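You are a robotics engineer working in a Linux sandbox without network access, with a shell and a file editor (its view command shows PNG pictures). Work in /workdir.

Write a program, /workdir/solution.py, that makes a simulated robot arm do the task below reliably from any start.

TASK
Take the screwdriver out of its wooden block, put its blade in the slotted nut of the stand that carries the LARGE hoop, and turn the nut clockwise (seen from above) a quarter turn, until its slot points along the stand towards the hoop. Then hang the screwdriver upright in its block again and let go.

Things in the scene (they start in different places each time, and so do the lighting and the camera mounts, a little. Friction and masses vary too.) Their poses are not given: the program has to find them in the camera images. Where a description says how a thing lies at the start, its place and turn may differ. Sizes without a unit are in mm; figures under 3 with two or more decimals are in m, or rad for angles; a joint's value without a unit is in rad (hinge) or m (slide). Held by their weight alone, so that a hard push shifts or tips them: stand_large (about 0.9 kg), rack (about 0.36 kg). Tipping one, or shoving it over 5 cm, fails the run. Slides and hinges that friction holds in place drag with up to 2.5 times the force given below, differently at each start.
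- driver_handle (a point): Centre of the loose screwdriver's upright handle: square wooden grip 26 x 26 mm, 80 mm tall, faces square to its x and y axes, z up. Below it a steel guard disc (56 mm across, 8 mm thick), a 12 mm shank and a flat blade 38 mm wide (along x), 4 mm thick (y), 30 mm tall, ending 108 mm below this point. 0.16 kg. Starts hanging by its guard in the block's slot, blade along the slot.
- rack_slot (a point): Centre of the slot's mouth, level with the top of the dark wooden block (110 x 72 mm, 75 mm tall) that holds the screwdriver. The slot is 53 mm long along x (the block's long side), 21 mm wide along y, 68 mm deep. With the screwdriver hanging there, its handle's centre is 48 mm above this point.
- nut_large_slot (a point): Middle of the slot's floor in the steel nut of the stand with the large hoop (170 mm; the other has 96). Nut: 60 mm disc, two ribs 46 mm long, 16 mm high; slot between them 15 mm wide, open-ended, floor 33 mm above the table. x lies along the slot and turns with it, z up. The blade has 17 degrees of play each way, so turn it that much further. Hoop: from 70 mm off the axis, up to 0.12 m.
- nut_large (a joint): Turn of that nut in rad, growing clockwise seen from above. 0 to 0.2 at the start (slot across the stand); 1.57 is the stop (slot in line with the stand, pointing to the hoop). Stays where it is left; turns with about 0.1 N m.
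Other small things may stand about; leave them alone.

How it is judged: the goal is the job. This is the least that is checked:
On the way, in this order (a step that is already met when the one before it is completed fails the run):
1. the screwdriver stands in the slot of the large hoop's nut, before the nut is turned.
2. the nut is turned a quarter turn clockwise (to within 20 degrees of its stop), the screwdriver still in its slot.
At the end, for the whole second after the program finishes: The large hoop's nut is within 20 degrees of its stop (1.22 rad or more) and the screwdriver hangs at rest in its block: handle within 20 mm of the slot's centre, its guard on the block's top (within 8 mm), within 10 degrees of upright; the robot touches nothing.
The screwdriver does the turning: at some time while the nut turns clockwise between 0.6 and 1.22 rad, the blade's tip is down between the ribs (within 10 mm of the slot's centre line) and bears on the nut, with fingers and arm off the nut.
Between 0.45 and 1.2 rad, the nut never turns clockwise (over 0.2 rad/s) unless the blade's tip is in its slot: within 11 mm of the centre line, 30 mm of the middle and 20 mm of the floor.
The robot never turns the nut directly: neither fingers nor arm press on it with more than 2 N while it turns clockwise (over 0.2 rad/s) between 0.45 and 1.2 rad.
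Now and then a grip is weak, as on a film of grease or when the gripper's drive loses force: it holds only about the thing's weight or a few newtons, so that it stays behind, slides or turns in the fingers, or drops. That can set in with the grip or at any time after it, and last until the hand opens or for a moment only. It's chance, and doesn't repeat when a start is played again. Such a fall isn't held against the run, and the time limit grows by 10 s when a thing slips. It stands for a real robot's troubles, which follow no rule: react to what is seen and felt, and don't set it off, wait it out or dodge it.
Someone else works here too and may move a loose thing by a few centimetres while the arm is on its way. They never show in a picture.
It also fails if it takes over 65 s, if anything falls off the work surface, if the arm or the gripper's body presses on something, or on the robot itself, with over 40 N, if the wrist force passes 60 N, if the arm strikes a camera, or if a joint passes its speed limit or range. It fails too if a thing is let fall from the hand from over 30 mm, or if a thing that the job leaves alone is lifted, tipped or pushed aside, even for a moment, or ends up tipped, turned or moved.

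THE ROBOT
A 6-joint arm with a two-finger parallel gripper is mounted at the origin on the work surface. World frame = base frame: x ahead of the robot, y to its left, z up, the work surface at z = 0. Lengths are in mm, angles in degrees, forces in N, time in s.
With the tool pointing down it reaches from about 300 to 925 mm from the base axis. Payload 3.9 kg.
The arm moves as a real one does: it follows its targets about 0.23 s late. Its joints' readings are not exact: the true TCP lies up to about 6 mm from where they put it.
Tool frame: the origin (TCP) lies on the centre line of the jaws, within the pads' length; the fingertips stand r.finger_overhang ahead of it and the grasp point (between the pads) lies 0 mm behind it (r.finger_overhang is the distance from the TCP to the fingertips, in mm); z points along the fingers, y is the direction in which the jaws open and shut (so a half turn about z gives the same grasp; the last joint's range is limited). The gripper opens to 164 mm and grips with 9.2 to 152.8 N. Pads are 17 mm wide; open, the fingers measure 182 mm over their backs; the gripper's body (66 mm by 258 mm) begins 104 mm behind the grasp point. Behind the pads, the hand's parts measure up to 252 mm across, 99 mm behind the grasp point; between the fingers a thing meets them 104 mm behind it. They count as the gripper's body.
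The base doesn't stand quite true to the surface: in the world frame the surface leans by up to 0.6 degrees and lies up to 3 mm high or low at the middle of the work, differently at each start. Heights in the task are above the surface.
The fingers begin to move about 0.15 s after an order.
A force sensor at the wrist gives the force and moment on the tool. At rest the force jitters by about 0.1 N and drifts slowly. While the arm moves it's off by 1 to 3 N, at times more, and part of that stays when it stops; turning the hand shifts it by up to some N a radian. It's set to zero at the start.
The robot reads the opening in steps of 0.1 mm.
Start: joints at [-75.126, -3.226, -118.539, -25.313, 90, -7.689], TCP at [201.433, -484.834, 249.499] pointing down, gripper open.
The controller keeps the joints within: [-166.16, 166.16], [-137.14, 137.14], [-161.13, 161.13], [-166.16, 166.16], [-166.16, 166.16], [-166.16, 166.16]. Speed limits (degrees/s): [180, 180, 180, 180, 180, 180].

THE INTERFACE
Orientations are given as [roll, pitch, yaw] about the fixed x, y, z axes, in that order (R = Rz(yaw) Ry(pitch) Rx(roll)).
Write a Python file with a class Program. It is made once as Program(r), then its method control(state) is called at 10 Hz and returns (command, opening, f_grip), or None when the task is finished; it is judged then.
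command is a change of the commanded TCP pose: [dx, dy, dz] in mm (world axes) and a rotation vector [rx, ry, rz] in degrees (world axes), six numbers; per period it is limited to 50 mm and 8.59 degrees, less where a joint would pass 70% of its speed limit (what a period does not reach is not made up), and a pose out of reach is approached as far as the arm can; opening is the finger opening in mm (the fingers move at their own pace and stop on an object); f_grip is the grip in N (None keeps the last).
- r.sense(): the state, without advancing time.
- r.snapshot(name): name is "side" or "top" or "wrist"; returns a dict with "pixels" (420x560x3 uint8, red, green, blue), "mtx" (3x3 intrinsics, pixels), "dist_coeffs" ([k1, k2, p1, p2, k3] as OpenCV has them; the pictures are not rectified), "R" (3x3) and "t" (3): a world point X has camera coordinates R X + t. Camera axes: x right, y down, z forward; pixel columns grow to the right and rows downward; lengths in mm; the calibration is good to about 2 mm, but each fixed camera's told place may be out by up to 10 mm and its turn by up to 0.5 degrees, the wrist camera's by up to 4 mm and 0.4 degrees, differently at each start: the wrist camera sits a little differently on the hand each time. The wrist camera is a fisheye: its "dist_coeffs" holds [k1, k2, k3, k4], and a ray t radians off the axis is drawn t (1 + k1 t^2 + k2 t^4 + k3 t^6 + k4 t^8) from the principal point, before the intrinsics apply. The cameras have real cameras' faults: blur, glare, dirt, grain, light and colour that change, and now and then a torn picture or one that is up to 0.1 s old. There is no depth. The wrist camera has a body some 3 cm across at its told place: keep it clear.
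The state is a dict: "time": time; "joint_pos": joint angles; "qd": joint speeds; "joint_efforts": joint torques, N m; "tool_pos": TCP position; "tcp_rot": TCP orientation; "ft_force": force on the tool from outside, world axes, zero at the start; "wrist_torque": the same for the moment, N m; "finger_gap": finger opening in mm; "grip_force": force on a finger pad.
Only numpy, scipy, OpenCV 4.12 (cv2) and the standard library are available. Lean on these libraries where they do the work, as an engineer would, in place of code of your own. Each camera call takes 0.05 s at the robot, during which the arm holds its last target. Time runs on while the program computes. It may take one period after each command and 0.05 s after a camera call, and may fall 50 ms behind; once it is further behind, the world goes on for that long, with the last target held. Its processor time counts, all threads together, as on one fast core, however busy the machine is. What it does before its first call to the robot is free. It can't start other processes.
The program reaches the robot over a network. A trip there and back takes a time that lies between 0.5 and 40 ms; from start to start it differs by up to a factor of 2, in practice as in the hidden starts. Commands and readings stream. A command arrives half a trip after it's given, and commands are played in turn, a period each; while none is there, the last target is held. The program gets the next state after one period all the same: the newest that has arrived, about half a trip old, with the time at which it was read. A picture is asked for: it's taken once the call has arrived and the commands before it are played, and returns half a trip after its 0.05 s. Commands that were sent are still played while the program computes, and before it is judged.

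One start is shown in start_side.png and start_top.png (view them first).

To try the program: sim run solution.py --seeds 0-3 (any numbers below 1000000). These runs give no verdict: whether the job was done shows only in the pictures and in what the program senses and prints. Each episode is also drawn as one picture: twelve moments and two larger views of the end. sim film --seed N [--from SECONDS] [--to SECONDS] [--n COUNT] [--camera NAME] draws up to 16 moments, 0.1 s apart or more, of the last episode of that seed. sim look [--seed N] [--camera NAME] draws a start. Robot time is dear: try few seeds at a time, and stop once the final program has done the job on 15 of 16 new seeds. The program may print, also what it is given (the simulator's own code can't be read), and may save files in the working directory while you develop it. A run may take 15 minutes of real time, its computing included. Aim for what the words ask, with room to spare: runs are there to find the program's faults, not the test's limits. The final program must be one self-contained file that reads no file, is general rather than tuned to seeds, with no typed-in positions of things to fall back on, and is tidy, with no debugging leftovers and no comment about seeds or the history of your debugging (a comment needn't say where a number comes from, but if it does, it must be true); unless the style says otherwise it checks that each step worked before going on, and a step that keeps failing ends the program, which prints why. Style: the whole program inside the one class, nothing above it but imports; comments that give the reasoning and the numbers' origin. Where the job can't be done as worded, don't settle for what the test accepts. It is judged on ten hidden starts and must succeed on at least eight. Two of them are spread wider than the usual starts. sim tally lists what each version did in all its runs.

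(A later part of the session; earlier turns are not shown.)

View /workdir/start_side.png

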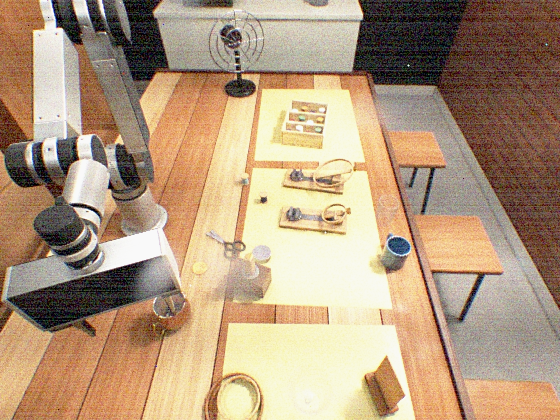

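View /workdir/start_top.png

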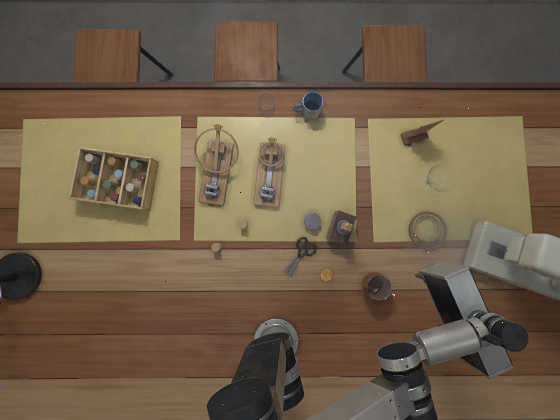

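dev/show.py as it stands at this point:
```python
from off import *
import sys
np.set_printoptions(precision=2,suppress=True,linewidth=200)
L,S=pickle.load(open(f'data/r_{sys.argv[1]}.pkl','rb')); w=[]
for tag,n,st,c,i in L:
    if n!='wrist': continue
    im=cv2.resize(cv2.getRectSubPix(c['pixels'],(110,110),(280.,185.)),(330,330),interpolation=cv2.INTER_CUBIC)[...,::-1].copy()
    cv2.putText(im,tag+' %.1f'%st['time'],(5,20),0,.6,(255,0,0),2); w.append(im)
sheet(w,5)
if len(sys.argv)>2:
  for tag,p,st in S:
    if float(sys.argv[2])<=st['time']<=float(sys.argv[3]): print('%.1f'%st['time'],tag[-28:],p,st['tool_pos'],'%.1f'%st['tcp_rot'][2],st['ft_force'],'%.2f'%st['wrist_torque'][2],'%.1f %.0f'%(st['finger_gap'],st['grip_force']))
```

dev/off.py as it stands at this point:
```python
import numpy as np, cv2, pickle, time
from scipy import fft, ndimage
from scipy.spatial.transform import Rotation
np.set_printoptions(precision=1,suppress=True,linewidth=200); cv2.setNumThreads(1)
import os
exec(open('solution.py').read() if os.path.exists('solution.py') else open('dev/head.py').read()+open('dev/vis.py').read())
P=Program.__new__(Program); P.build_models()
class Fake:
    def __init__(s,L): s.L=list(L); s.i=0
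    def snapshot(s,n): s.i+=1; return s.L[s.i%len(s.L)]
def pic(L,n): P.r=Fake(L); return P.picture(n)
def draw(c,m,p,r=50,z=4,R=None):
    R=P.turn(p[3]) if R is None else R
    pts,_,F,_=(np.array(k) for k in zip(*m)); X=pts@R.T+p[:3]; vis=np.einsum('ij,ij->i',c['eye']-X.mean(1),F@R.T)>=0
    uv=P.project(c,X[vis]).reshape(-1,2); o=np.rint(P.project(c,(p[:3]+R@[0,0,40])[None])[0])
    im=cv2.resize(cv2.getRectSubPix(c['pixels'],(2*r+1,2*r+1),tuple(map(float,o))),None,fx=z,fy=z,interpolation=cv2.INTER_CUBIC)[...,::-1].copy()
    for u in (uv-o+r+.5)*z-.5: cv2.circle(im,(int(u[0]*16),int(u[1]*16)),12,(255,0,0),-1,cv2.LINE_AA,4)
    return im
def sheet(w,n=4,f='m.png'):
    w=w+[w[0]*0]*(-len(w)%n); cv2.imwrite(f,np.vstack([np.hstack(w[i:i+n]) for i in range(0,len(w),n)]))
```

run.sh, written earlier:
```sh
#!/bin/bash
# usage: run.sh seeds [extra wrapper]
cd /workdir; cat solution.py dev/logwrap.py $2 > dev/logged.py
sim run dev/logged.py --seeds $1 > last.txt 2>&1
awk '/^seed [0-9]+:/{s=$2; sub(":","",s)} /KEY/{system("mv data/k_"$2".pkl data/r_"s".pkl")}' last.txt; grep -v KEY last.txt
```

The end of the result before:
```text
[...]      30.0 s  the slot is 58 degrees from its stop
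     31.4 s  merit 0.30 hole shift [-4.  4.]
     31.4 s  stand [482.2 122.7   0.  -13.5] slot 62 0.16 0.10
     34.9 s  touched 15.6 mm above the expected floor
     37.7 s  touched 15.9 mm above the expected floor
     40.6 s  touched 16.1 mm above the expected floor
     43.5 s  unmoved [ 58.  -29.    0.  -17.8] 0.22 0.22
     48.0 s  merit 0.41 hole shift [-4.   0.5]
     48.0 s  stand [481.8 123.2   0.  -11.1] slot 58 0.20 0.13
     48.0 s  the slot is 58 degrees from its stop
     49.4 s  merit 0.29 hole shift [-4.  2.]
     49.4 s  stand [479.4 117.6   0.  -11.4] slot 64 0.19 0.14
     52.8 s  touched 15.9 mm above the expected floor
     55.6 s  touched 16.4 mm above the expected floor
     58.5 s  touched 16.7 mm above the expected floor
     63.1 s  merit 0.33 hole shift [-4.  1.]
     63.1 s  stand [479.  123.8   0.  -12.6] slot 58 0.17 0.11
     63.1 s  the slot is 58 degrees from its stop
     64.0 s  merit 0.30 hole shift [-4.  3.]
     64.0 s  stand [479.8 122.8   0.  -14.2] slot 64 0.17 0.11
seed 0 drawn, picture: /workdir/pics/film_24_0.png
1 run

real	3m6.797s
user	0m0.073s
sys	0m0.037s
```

```bash
cd /workdir; python3 dev/show.py 0; cp m.png m2.png; python3 dev/show.py 6
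```

View /workdir/m2.png

View /workdir/m.png

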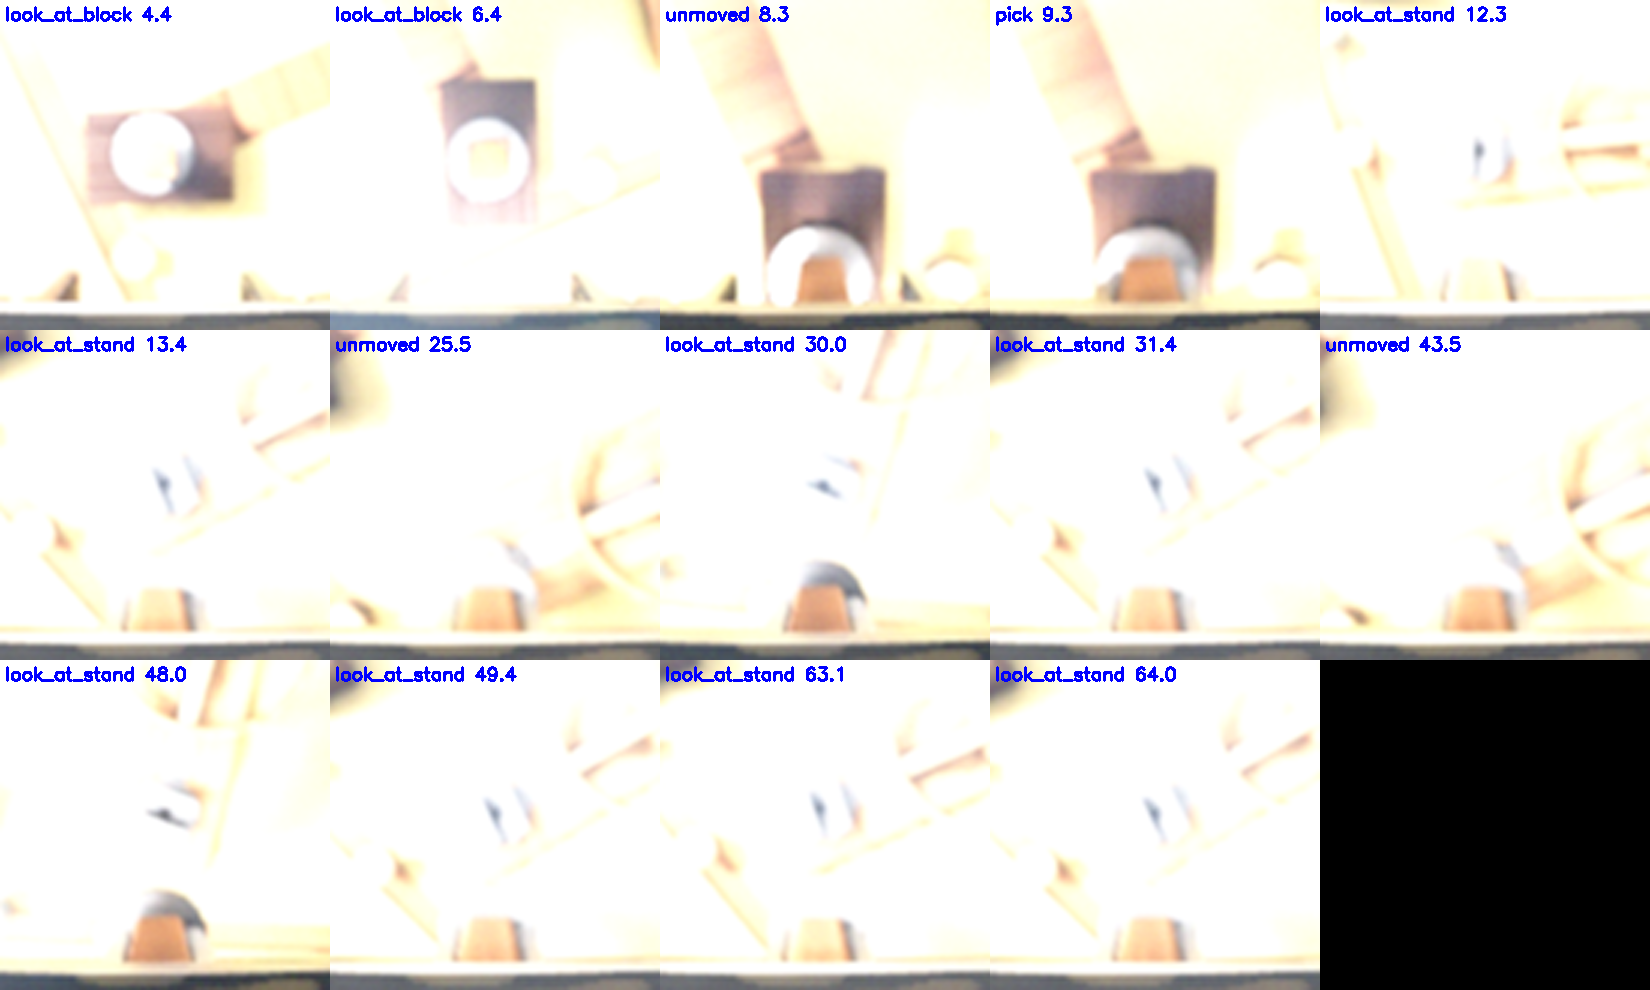

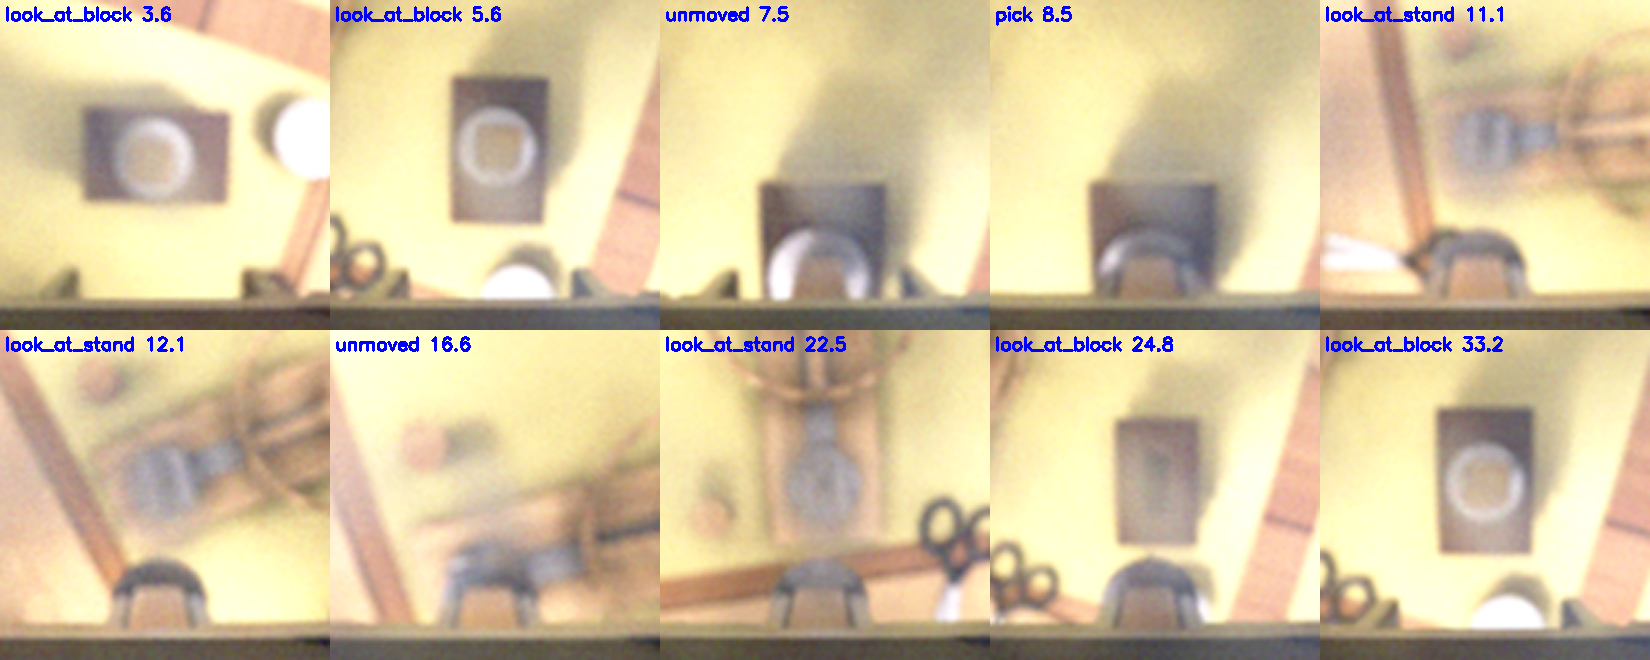

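```bash
cd /workdir; cat > dev/t4.py <<'E'
from off import *
import glob
def view(c):
    P.attitude=Rotation.identity(); P.lens_error=np.zeros(3); return pic([c],'wrist')
def slot(v,pose,z=41):
    ang=np.arange(-15,106,1.)
    a,b=np.meshgrid(np.arange(-16,17,2.),np.arange(-20,21,2.)); pts=np.stack([a,b,0*a+z],-1).reshape(-1,3)
    X=pts@P.turn(pose[3]+ang).transpose(0,2,1)+pose[:3]
    L=cv2.remap(v['lab'],P.project(v,X),None,cv2.INTER_CUBIC)[...,0].reshape(len(ang),*a.shape)
    e=(np.diff(L.mean(2),axis=1)**2).mean(1); e=ndimage.gaussian_filter1d(e,3,mode='nearest')
    return ang[e.argmax()],e.max()/e.min()
def present(v,pose):
    def light(p): return cv2.remap(v['lab'],P.project(v,p@P.turn(pose[3]).T+pose[:3])[None],None,cv2.INTER_LINEAR)[...,0].mean()
    mid=np.array([(x,y,80.) for x in range(-18,19,6) for y in range(-12,13,6)]); ends=np.array([(x,y,75.) for x in (-47,-41,41,47) for y in range(-24,25,8)])
    return np.log(light(mid)/light(ends))
for s in range(9):
    L,S=pickle.load(open(f'data/r_{s}.pkl','rb')); o=[];o2=[]
    for k,(tag,n,st,c,i) in enumerate(L):
        nx=L[min(k+1,len(L)-1)][4]
        if tag=='look_at_stand': o.append('%d(%.1f)'%slot(view(c),nx['stand']))
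        if tag=='look_at_block':
            v=view(c); m=P.block+(P.mouth if i['holding'] else P.guard); p=P.refine(v,m,P.scan([v],m,77,0,i['rack'],(70,70),i['rack'][3]+np.arange(-30,31,5),1)[0][0])[0]
            g=P.refine(v,P.guard+P.ring((0,0,83),31,1.5)+2*P.handle_top,p,turning=False)[0]
            o2.append('%s%.2f %s'%('E' if i['holding'] else 'F',present(v,p),(g-p)[:2]))
    top=slot(pic([L[0][3]],'top'),L[2][4]['stand'])
    t=[(p[3],st['tcp_rot'][2],st['wrist_torque'][2]) for tag,p,st in S if tag.endswith('twist')]
    print(s,'top %d(%.1f)'%top,*o,'| maxtq %.2f'%max(st['wrist_torque'][2] for _,_,st in S),'mingrip',min(st['grip_force'] for tag,_,st in S if tag.startswith('work')));print('    ',*o2)
E
python3 dev/t4.py
```

```text
0 top 82(37.0) 84(5.8) 81(7.6) 81(7.1) 84(8.8) 83(9.9) 80(11.3) 83(10.2) 82(11.5) | maxtq 0.18 mingrip 49.58795079979609
     F0.27 [-4.6  4. ] F0.21 [-3.1  2.9]
1 top 84(12.9) 84(14.2) 84(13.6) 0(25.1) | maxtq 0.22 mingrip 49.99734878540039
     F0.52 [ 1.5 -1. ] F0.38 [ 1.9 -0.6] E-0.27 [-4.4  7.7] F0.43 [-0.4  0. ]
2 top 87(5.6) 81(4.2) 81(6.2) -2(53.9) | maxtq 0.23 mingrip 49.83423795171802
     F0.43 [ 0.  -1.9] F0.45 [-0.4 -1.5] E-0.11 [5.4 7.7] F0.42 [1.5 3.1]
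3 top 82(16.6) 84(7.4) 82(9.0) 82(17.6) -1(49.5) | maxtq 0.17 mingrip 49.626114678649174
     F0.57 [0.4 0.6] F0.63 [0.  0.3] E-0.71 [4.  7.7] F0.66 [-0.6  0. ]
4 top 77(37.6) 78(21.1) 79(24.4) 1(27.1) | maxtq 0.17 mingrip 49.39502112610043
     F0.55 [1.  1.5] F0.54 [1.  1.8] E-0.64 [-4.6 -7.7] F0.54 [0.  0.3]
5 top 82(17.7) 82(9.5) 81(10.2) -1(21.0) | maxtq 0.18 mingrip 49.90313313311809
     F0.55 [1.5 2.1] F0.59 [1.1 1.9] E-0.63 [-5.6  0.4] F0.57 [0.  0.6]
6 top 81(23.1) 80(12.8) 81(34.3) 0(10.0) | maxtq 0.14 mingrip 24.00457262992859
     F0.35 [0.4 1. ] F0.26 [1.  1.5] E0.05 [2.7 7.7] F0.27 [-0.4  0.3]
7 top 79(59.2) 79(33.6) 80(29.1) 4(21.2) | maxtq 0.20 mingrip 49.082005421942085
     F0.64 [ 0.4 -1.4] F0.64 [ 0.4 -1.1] E-0.41 [-2.1 -7.7] F0.66 [-0.6  0.4]
8 top 82(17.8) 82(19.5) 81(18.0) 82(24.2) 81(20.0) -1(30.4) | maxtq 0.21 mingrip 49.739906787872314
     F0.71 [-1.1  2.5] F0.39 [-1.   1.5] E-0.67 [-4.7 -7.7] F0.39 [-0.4  0. ]
```

```bash
cd /workdir; python3 - <<'E'
import pickle,numpy as np
np.set_printoptions(precision=1,suppress=True,linewidth=200)
L,S=pickle.load(open('data/r_6.pkl','rb'))
for k,(tag,p,st) in enumerate(S):
    t=st['time']
    if 8<t<32 and (k%4==0 or 15.7<t<17 or 29.6<t<31.2): print('%.1f'%t,tag[-22:],'%.1f %.1f'%(p[2],st['tool_pos'][2]),st['ft_force'],'%.2f'%st['wrist_torque'][2],'%.1f %.0f'%(st['finger_gap'],st['grip_force']))
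E
```

```text
8.4 pick/grip/wait 108.0 108.2 [-1.1 -0.1  0.5] -0.00 25.8 50
8.9 pick/lift_out 162.5 116.6 [-1.3 -0.3 -3. ] -0.03 25.9 24
9.3 pick/lift_out 224.8 173.0 [ 0.  -0.2 -2.3] -0.03 25.9 24
9.7 ok_at_stand/hover/move 248.2 232.8 [-1.  -1.5  0.3] -0.01 25.9 24
10.1 ok_at_stand/hover/move 248.2 248.6 [ 0.5 -0.8  0. ] -0.03 25.9 24
10.5 ok_at_stand/hover/move 248.2 249.4 [ 0.5  0.8 -2.2] -0.04 25.9 24
10.9 ok_at_stand/hover/move 248.2 249.2 [-2.3 -0.3 -0.9] -0.07 25.9 24
11.5 ok_at_stand/hover/move 206.5 245.5 [-0.  -1.1  0.3] -0.03 25.9 24
11.9 ok_at_stand/hover/move 198.2 204.7 [-0.7 -0.8 -2.3] -0.04 25.9 24
12.5 work_nut/insert/move 198.2 197.6 [-1.9 -1.8 -2. ] -0.04 25.9 24
12.9 work_nut/insert/move 181.4 197.9 [-0.3  0.2 -0.8] -0.04 25.9 24
13.3 work_nut/insert/move 156.2 175.3 [-0.8 -1.7 -1.9] -0.04 25.9 24
13.7 _nut/insert/touch_down 154.8 157.3 [-1.1 -1.1 -1.5] -0.06 25.9 24
14.1 _nut/insert/touch_down 149.2 153.8 [-1.4 -0.8 -1.1] -0.05 25.9 24
14.5 _nut/insert/touch_down 143.6 148.3 [-1.1 -0.6 -1.1] -0.04 25.9 24
14.9 _nut/insert/touch_down 138.0 142.7 [-1.1 -0.6 -1. ] -0.04 25.9 24
15.3 _nut/insert/touch_down 132.4 137.1 [-0.9 -1.2 -1.3] -0.04 25.9 24
15.7 _nut/insert/touch_down 126.8 131.5 [-0.9 -0.4 -1.2] -0.04 25.9 24
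15.8 _nut/insert/touch_down 125.4 130.1 [-0.7 -0.7 -1.4] -0.02 25.9 24
15.9 _nut/insert/touch_down 124.0 128.7 [-0.6 -0.6 -1.6] -0.03 25.9 24
16.0 _nut/insert/touch_down 122.6 127.3 [-0.8 -0.9 -1.3] -0.02 25.9 24
16.1 rt/touch_down/back_off 126.9 126.2 [-1.7 -0.5  3.1] -0.05 25.9 24
16.2 uch_down/back_off/wait 126.9 124.9 [-1.3 -0.9  2.2] -0.05 25.9 24
16.3 uch_down/back_off/wait 126.9 124.7 [-0.4 -1.2  0.7] -0.05 25.9 24
16.4 uch_down/back_off/wait 126.9 124.7 [-1.1 -0.7 -1.6] -0.04 25.9 24
16.5 uch_down/back_off/wait 126.9 125.5 [-1.  -0.6 -1.2] -0.05 25.9 24
16.6 work_nut/twist 126.9 126.2 [-0.9 -1.  -1.6] -0.03 25.9 24
16.9 work_nut/twist 126.9 126.9 [-0.9 -0.9 -1.4] -0.02 25.9 24
17.0 work_nut/twist 126.9 127.0 [-1.1 -0.9 -1.5] -0.04 25.9 24
17.1 work_nut/twist 126.9 127.0 [-1.2 -0.7 -1. ] -0.03 25.9 24
17.5 work_nut/twist 126.9 126.8 [-0.6  0.2 -1.1] 0.11 25.9 24
17.9 work_nut/twist 126.9 126.9 [ 0.8 -0.9 -0.5] 0.14 25.9 24
18.3 work_nut/twist 126.9 126.9 [ 0.1 -0.9 -0.9] 0.11 25.9 24
18.7 work_nut/twist 126.9 126.9 [ 0.  -1.  -0.7] 0.13 25.9 24
19.1 work_nut/twist 126.9 127.0 [-0.7 -0.1 -0.7] 0.11 25.9 24
19.5 work_nut/twist 126.9 127.0 [-0.5 -0.3 -1.5] 0.13 25.9 24
19.9 work_nut/twist/wait 126.9 127.1 [-0.9 -0.5 -1.7] 0.12 25.9 24
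20.3 work_nut/twist/move 126.9 127.2 [-0.9 -0.4 -1.3] -0.02 25.9 24
20.7 work_nut/twist/move 126.9 127.3 [-1.2  0.  -1.5] -0.02 25.9 24
21.1 work_nut/rise/move 162.6 135.3 [-0.5  0.1 -1.9] -0.02 25.9 24
21.5 work_nut/rise/move 198.2 169.1 [-0.7  0.6 -1.3] -0.03 25.9 24
21.9 ok_at_stand/hover/move 198.2 197.3 [ 1.5 -0.4 -0.2] -0.02 25.9 24
22.3 ok_at_stand/hover/move 198.2 199.5 [-2.2  0.2 -1.4] -0.03 25.9 24
22.9 hang/rise/move 228.2 200.2 [-0.9  0.8 -3.2] -0.04 25.9 24
23.3 ok_at_block/hover/move 248.2 235.3 [-0.8 -0.5 -1.2] -0.02 25.9 24
23.7 ok_at_block/hover/move 248.2 248.1 [-0.7  1.1 -0.9] -0.04 25.9 24
24.1 ok_at_block/hover/move 248.2 248.8 [ 0.9  0.4 -1.7] -0.02 25.9 24
24.5 ok_at_block/hover/move 248.2 248.5 [-2.1 -1.9 -2.1] -0.01 25.9 24
25.0 /lower_into_block/move 248.2 248.4 [-1.5  0.2 -1.2] -0.02 25.9 24
25.4 /lower_into_block/move 242.7 248.7 [-0.1  0.8 -0.6] -0.03 25.9 24
25.8 /lower_into_block/move 198.7 233.7 [ 0.5 -0.2 -0.9] -0.03 25.9 24
26.2 /lower_into_block/move 182.2 192.6 [-0.3 -0.2 -2.2] -0.03 25.9 24
26.6 _into_block/touch_down 179.4 182.9 [-0.9  0.1 -1.1] -0.03 25.9 24
27.0 _into_block/touch_down 173.8 178.5 [-1.  -0.3 -1.3] -0.02 25.9 24
27.4 _into_block/touch_down 168.2 172.9 [-0.9 -0.1 -1.4] -0.03 25.9 24
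27.8 _into_block/touch_down 162.6 167.3 [-1.4  0.  -1.3] -0.05 25.9 24
28.2 _into_block/touch_down 157.0 161.7 [-1.1 -0.1 -1.5] -0.02 25.9 24
28.6 _into_block/touch_down 156.2 156.9 [-0.7 -0.3 -1.7] -0.03 25.9 24
29.0 /lower_into_block/move 139.2 154.8 [-0.9 -0.3 -1.1] -0.03 25.9 24
29.4 _into_block/touch_down 120.8 134.9 [-0.7 -0.2 -1. ] -0.02 25.9 24
29.6 _into_block/touch_down 118.0 125.0 [-0.4  0.1 -2.2] -0.03 25.9 24
29.7 _into_block/touch_down 116.6 122.3 [-0.9 -0.4 -1.8] -0.02 25.9 24
29.8 _into_block/touch_down 115.2 120.3 [-1.  -0.2 -1.4] -0.03 25.9 24
29.9 _into_block/touch_down 113.8 118.8 [-1.4  0.1 -1.1] -0.04 25.9 24
30.0 _into_block/touch_down 112.4 117.2 [-0.9  0.1 -1.3] -0.04 25.9 24
30.1 _into_block/touch_down 111.0 115.8 [-1.1  0.  -1.3] -0.05 25.9 24
30.2 _into_block/touch_down 109.6 114.3 [-1.2  0.1 -1.2] -0.03 25.9 24
30.3 _into_block/touch_down 108.2 112.9 [-0.9 -0.3 -1.3] -0.02 25.9 24
30.4 _into_block/touch_down 106.8 111.5 [-1.4 -0.2 -1.3] -0.04 25.9 24
30.5 _into_block/touch_down 105.4 110.2 [-0.9 -0.3 -1.2] -0.03 25.9 24
30.6 _into_block/touch_down 104.0 108.7 [-1.2 -0.2 -1.3] -0.03 25.9 24
30.7 _into_block/touch_down 102.6 107.3 [-0.8  0.1 -1.6] -0.03 25.9 24
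30.8 ck/touch_down/back_off 107.0 106.3 [-1.   0.8  2.5] -0.03 25.9 24
30.9 uch_down/back_off/wait 107.0 105.0 [-0.8 -0.2  2.3] -0.03 25.9 24
31.0 uch_down/back_off/wait 107.0 104.8 [-0.2 -0.6  1.4] -0.05 25.9 24
31.1 uch_down/back_off/wait 107.0 104.8 [-1.3 -0.3 -1.5] -0.05 25.9 24
31.4 hang/release/wait 107.0 106.5 [-1.2 -0.1 -1.4] -0.02 25.9 24
31.8 hang/rise/move 129.0 107.2 [-1.3 -0.1 -0.8] -0.04 70.3 0
```

```bash
cd /workdir; cat > dev/w_inhand.py <<'E'

_B2=Program
class Program(_B2):
    def job(s):
        s.sync(); shot=s.r.snapshot("wrist"); s.lens=s.attitude.inv().apply(-shot["R"].T@shot["t"]-s.position)
        yield s.command(s.position,s.downward(s.yaw()))
        yield from s.find_block(s.survey()); yaw=s.yaw(); xy=s.rack[:2]
        yield from s.move([*xy,195],yaw)
        for slide,tilt in ((0,0),(20,0),(45,0),(10,12),(0,-12),(0,0)):
            A=s.downward(yaw)*Rotation.from_euler('y',tilt,degrees=True)
            yield from s.move([*xy,108+slide],speed=14,settle=False); a0=s.attitude
            for k in range(1,5): yield s.command(s.position,a0*Rotation.from_euler('y',tilt*k/4,degrees=True))
            yield from s.wait(5); yield from s.grip(); s.picture('wrist')
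            yield from s.move([*xy,108+slide+90],speed=14); s.picture('wrist')
            if (slide,tilt)==(0,0) and len(s._pics)>10: break
            yield from s.move([*xy,108+slide+3],speed=14); yield from s.release()
            for k in range(1,5): yield s.command(s.position,a0*Rotation.from_euler('y',tilt*(1-k/4),degrees=True))
        yield from s.rise(248); k=0
        for t in list(s.path([*s.stand[:2]-[30,68],248],s.stand[3]+84,36)):
            k+=1
            if k==6: s.holding=False; s.opening=30
            yield s.command(*t)
        yield from s.move([330,-300,300],-40); s.picture('top'); s.picture('side'); s.picture('wrist')
E
dev/run.sh 9-11 dev/w_inhand.py | grep -v -e guard -e contrast; for s in 9 10 11; do mv data/r_$s.pkl data/r_h$s.pkl; python3 dev/show.py h$s; cp m.png m$s.png; done
python3 - <<'E'
import cv2,numpy as np,pickle
cv2.imwrite('m.png',np.vstack([cv2.resize(cv2.imread(f'm{s}.png')[:990],None,fx=.7,fy=.7) for s in (9,10,11)]))
w=[]
for s in (9,10,11):
    L,S=pickle.load(open(f'data/r_h{s}.pkl','rb'))
    w.append(np.hstack([cv2.resize(L[-3][3]['pixels'][110:290,150:390,::-1],None,fx=3,fy=3,interpolation=cv2.INTER_CUBIC),cv2.resize(L[-2][3]['pixels'][120:300,170:410,::-1],None,fx=3,fy=3,interpolation=cv2.INTER_CUBIC)]))
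cv2.imwrite('m2.png',np.vstack(w))
E
```

View /workdir/m.png

View /workdir/m2.png

```text
seed 9: stopped at 16.67 s: the program stopped with an error, or used up its computing time (16.67 s, 0.99 s of it while the program computed)
  peaks (forces smoothed over 0.04 s; joint_speed as a share of its limit): {'wrist_N': 3.23, 'joint_speed': 0.46}; upsets: ['stand_large was moved 22 mm at 4.0 s']
  printed:
    Traceback (most recent call last):
      File "/workdir/dev/logged.py", line 727, in control
        try: o=super().control(st)
               ~~~~~~~~~~~~~~~^^^^
      File "/workdir/dev/logged.py", line 56, in control
        return next(self.steps, None)
      File "/workdir/dev/logged.py", line 748, in job
        yield from s.move([*xy,108+slide+90],speed=14); s.picture('wrist')
        ^^^^^^^^^^^^^^^^^^^^^^^^^^^^^^^^^^^^^^^^^^^^^^
      File "/workdir/dev/logged.py", line 469, in move
        yield self.command(*target)
              ~~~~~~~~~~~~^^^^^^^^^
      File "/workdir/dev/logged.py", line 433, in command
        raise self.Dropped
    program.Program.Dropped
      0.2 s  large stand at [555.   45.    0.    5.9], merit 1.27
      6.8 s  block at [590.1 217.1   0.  -19.7], lens error [ 0.5 -2.9]
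seed 10: ran (44.96 s, 0.85 s of it while the program computed)
  peaks (forces smoothed over 0.04 s; joint_speed as a share of its limit): {'wrist_N': 3.51, 'joint_speed': 0.53}
  printed:
      0.2 s  large stand at [557.5 -60.    0.   -7.9], merit 1.31
      6.8 s  block at [561.4 286.2   0.   -7.3], lens error [-2.7  2.2]
seed 11: stopped at 15.49 s: the program stopped with an error, or used up its computing time (15.49 s, 1.06 s of it while the program computed)
  peaks (forces smoothed over 0.04 s; joint_speed as a share of its limit): {'wrist_N': 3.03, 'joint_speed': 0.46}
  printed:
    Traceback (most recent call last):
      File "/workdir/dev/logged.py", line 727, in control
        try: o=super().control(st)
               ~~~~~~~~~~~~~~~^^^^
      File "/workdir/dev/logged.py", line 56, in control
        return next(self.steps, None)
      File "/workdir/dev/logged.py", line 748, in job
        yield from s.move([*xy,108+slide+90],speed=14); s.picture('wrist')
        ^^^^^^^^^^^^^^^^^^^^^^^^^^^^^^^^^^^^^^^^^^^^^^
      File "/workdir/dev/logged.py", line 469, in move
        yield self.command(*target)
              ~~~~~~~~~~~~^^^^^^^^^
      File "/workdir/dev/logged.py", line 433, in command
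        raise self.Dropped
    program.Program.Dropped
      0.2 s  large stand at [383.  397.    0.  -10.1], merit 0.91
      5.6 s  block at [ 528.2 -290.8    0.     1.6], lens error [-3.8 -2.7]
seed 9 drawn, picture: /workdir/pics/film_27_9.png
seed 10 drawn, picture: /workdir/pics/film_27_10.png
seed 11 drawn, picture: /workdir/pics/film_27_11.png
3 run
```

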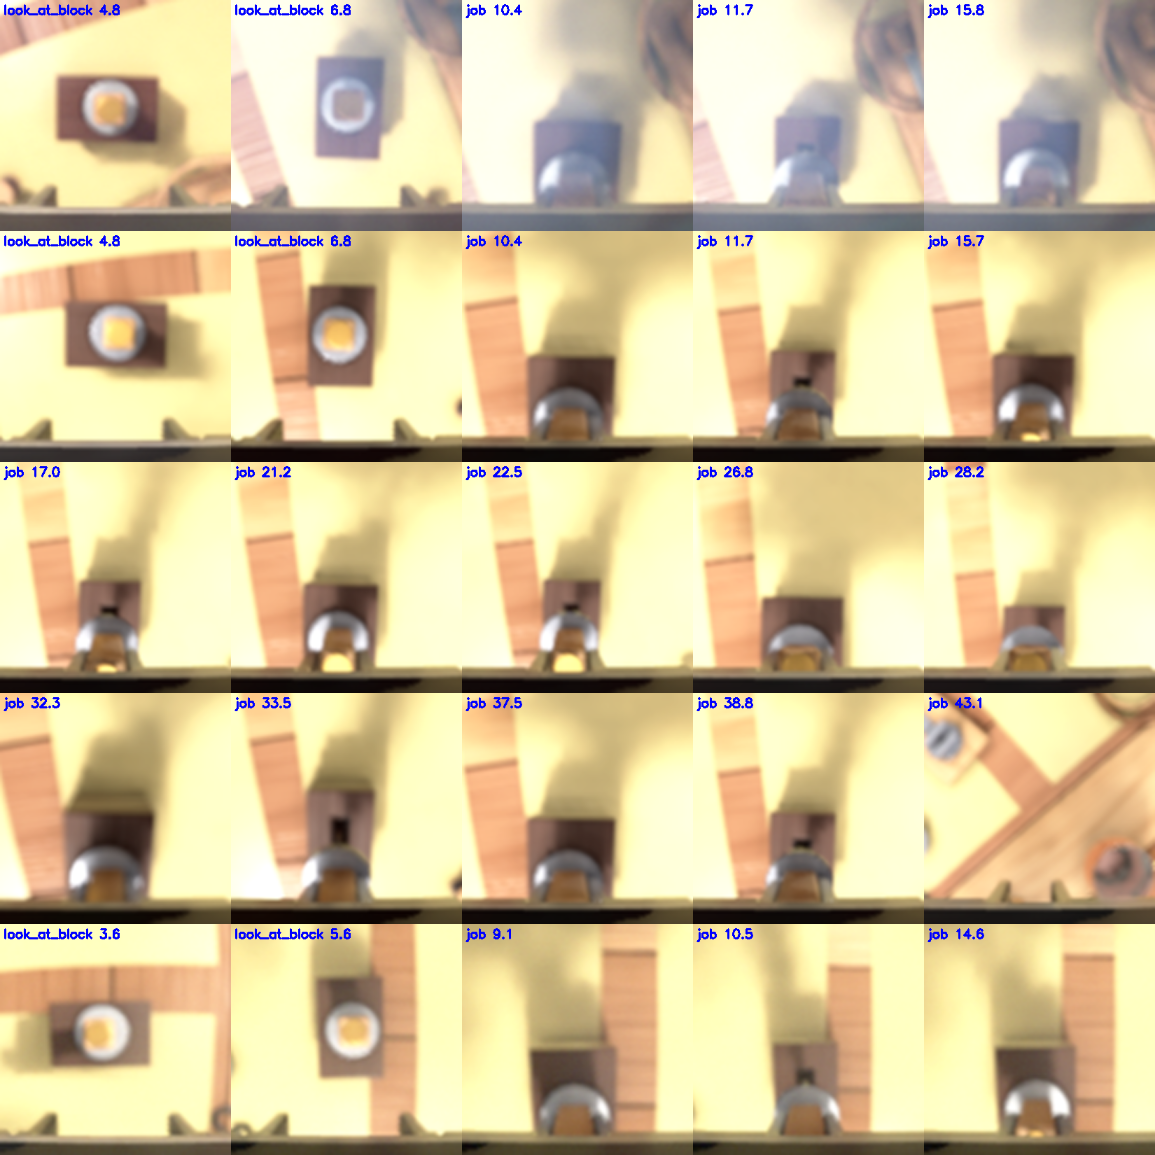

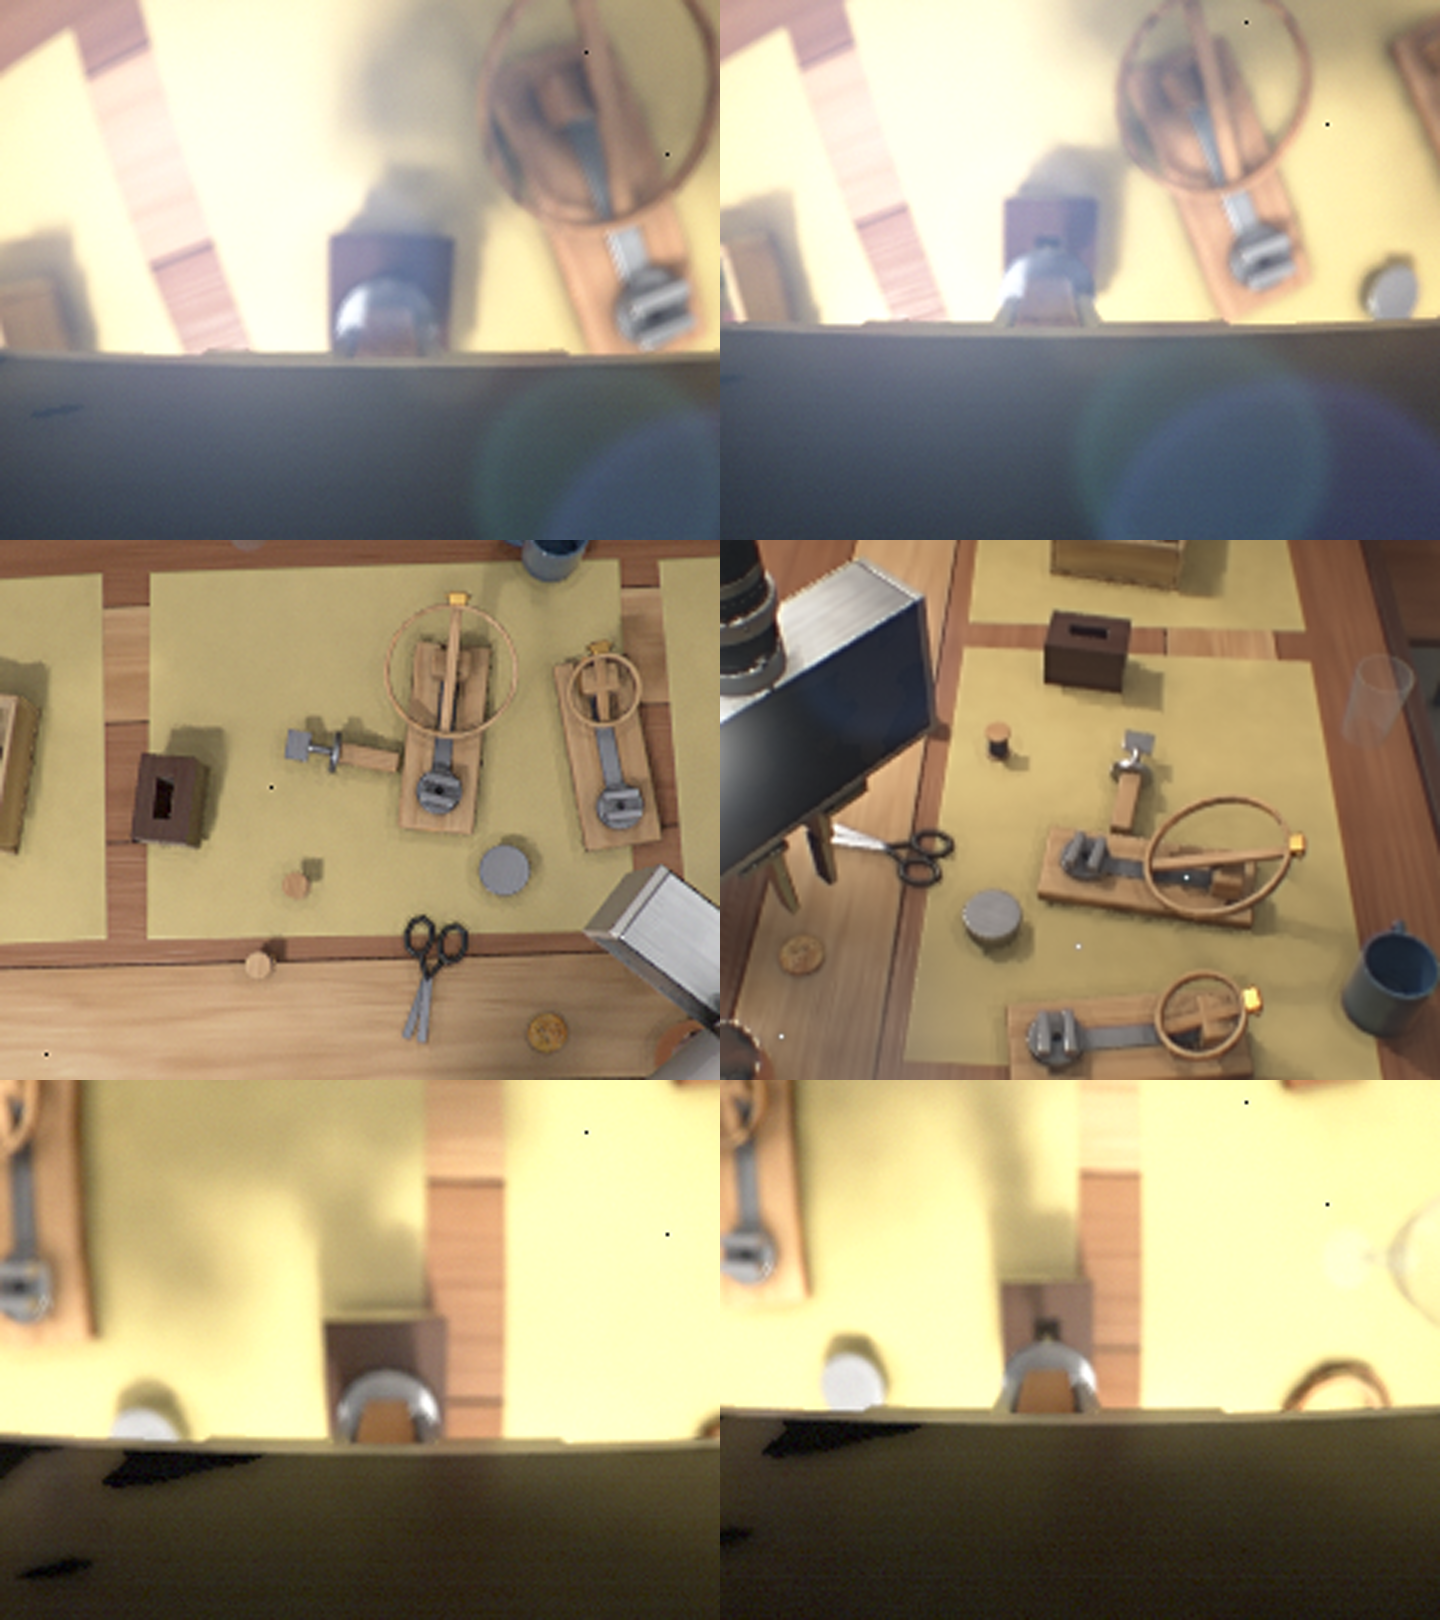

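```bash
cd /workdir; python3 - <<'E'
import pickle,numpy as np
np.set_printoptions(precision=1,suppress=True,linewidth=200)
for s in (9,11):
  L,S=pickle.load(open(f'data/r_h{s}.pkl','rb'))
  for k,(tag,p,st) in enumerate(S[-16:]):
    t=st['time']; print('%.1f'%t,tag[-22:],'%.1f %.1f'%(p[2],st['tool_pos'][2]),st['ft_force'],'%.1f %.0f'%(st['finger_gap'],st['grip_force']))
L,S=pickle.load(open(f'data/r_h10.pkl','rb')); print([round(st['grip_force']) for _,_,st in S if st['finger_gap']<26.5])
E
```

```text
14.9 wait 128.0 128.5 [-0.2 -0.1 -0.2] 84.0 0
15.0 grip/wait 128.0 128.6 [ 0.  -0.2 -0.4] 84.0 0
15.1 grip/wait 128.0 128.6 [-0.  -0.  -0.3] 84.0 0
15.2 grip/wait 128.0 128.6 [ 0.1 -0.2 -0.3] 81.6 0
15.3 grip/wait 128.0 128.6 [ 0.  -0.1 -0.3] 69.0 0
15.4 grip/wait 128.0 128.6 [-0.1 -0.1 -0.2] 54.5 0
15.5 grip/wait 128.0 128.6 [ 0.  -0.1 -0.4] 39.6 0
15.6 grip/wait 128.0 128.6 [ 0.6 -0.2 -0.4] 25.7 50
15.7 grip/wait 128.0 128.6 [ 0.1  0.2 -0.8] 25.7 50
15.8 move 134.4 128.6 [-0.4  0.3  0.1] 25.8 28
16.1 move 147.3 128.6 [ 0.2  0.1 -1.5] 25.9 13
16.2 move 160.1 130.3 [-0.3  0.6 -2.9] 25.9 13
16.3 move 173.0 136.6 [ 0.1  0.1 -2.1] 25.9 13
16.4 move 185.9 146.6 [ 0.2  0.3 -1.7] 25.9 13
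16.5 move 198.7 158.4 [ 0.4  0.9 -1.7] 25.9 13
16.6 move 211.6 170.7 [ 0.6 -0.7 -1.6] 25.6 13
13.7 wait 128.0 128.4 [ 0.1 -0.  -0. ] 84.0 0
13.8 grip/wait 128.0 128.4 [ 0.   0.  -0.1] 84.0 0
13.9 grip/wait 128.0 128.5 [ 0.2 -0.  -0. ] 84.0 0
14.0 grip/wait 128.0 128.5 [ 0.1  0.1 -0. ] 81.6 0
14.1 grip/wait 128.0 128.5 [ 0.   0.1 -0.1] 69.0 0
14.2 grip/wait 128.0 128.5 [ 0.   0.1 -0.1] 54.5 0
14.3 grip/wait 128.0 128.5 [ 0.1  0.1 -0.1] 39.6 0
14.4 grip/wait 128.0 128.5 [ 0.9  0.3 -0.7] 25.8 50
14.5 grip/wait 128.0 128.5 [ 0.1 -0.1 -0.2] 25.7 50
14.6 move 134.4 128.5 [0.3 0.3 0.2] 25.9 21
14.9 move 147.3 128.6 [ 0.2  0.  -0.8] 26.0 3
15.0 move 160.1 130.4 [ 0.2 -0.2 -1.4] 26.0 3
15.1 move 173.0 136.6 [ 0.1  0.7 -1. ] 26.0 3
15.2 move 185.9 146.6 [-0.6  0.7 -0.7] 26.0 3
15.3 move 198.7 158.2 [ 0.1  0.2 -0.3] 25.9 3
15.4 move 211.6 170.6 [-0.4  0.9 -0.9] 25.9 3
[49, 49, 49, 49, 49, 49, 49, 49, 49, 49, 49, 49, 49, 49, 49, 49, 49, 49, 49, 49, 49, 49, 49, 49, 49, 49, 49, 50, 49, 49, 49, 49, 49, 49, 49, 49, 49, 49, 49, 49, 49, 49, 49, 49, 49, 49, 49, 49, 49, 49, 49, 49, 49, 49, 50, 50, 50, 50, 50, 50, 50, 50, 50, 50, 50, 50, 50, 50, 50, 50, 50, 50, 50, 50, 50, 50, 50, 50, 50, 50, 50, 50, 50, 50, 50, 50, 50, 50, 50, 50, 50, 50, 50, 50, 50, 50, 50, 50, 50, 50, 50, 50, 50, 50, 50, 50, 50, 50, 50, 50, 50, 50, 50, 50, 50, 50, 50, 50, 50, 50, 50, 50, 50, 50, 50, 50, 50, 50, 50, 50, 50, 50, 50, 50, 50, 50, 50, 50, 50, 50, 50, 50, 50, 50, 50, 50, 50, 50, 50, 50, 50, 50, 50, 50, 50, 50, 50, 50, 50, 50]
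```

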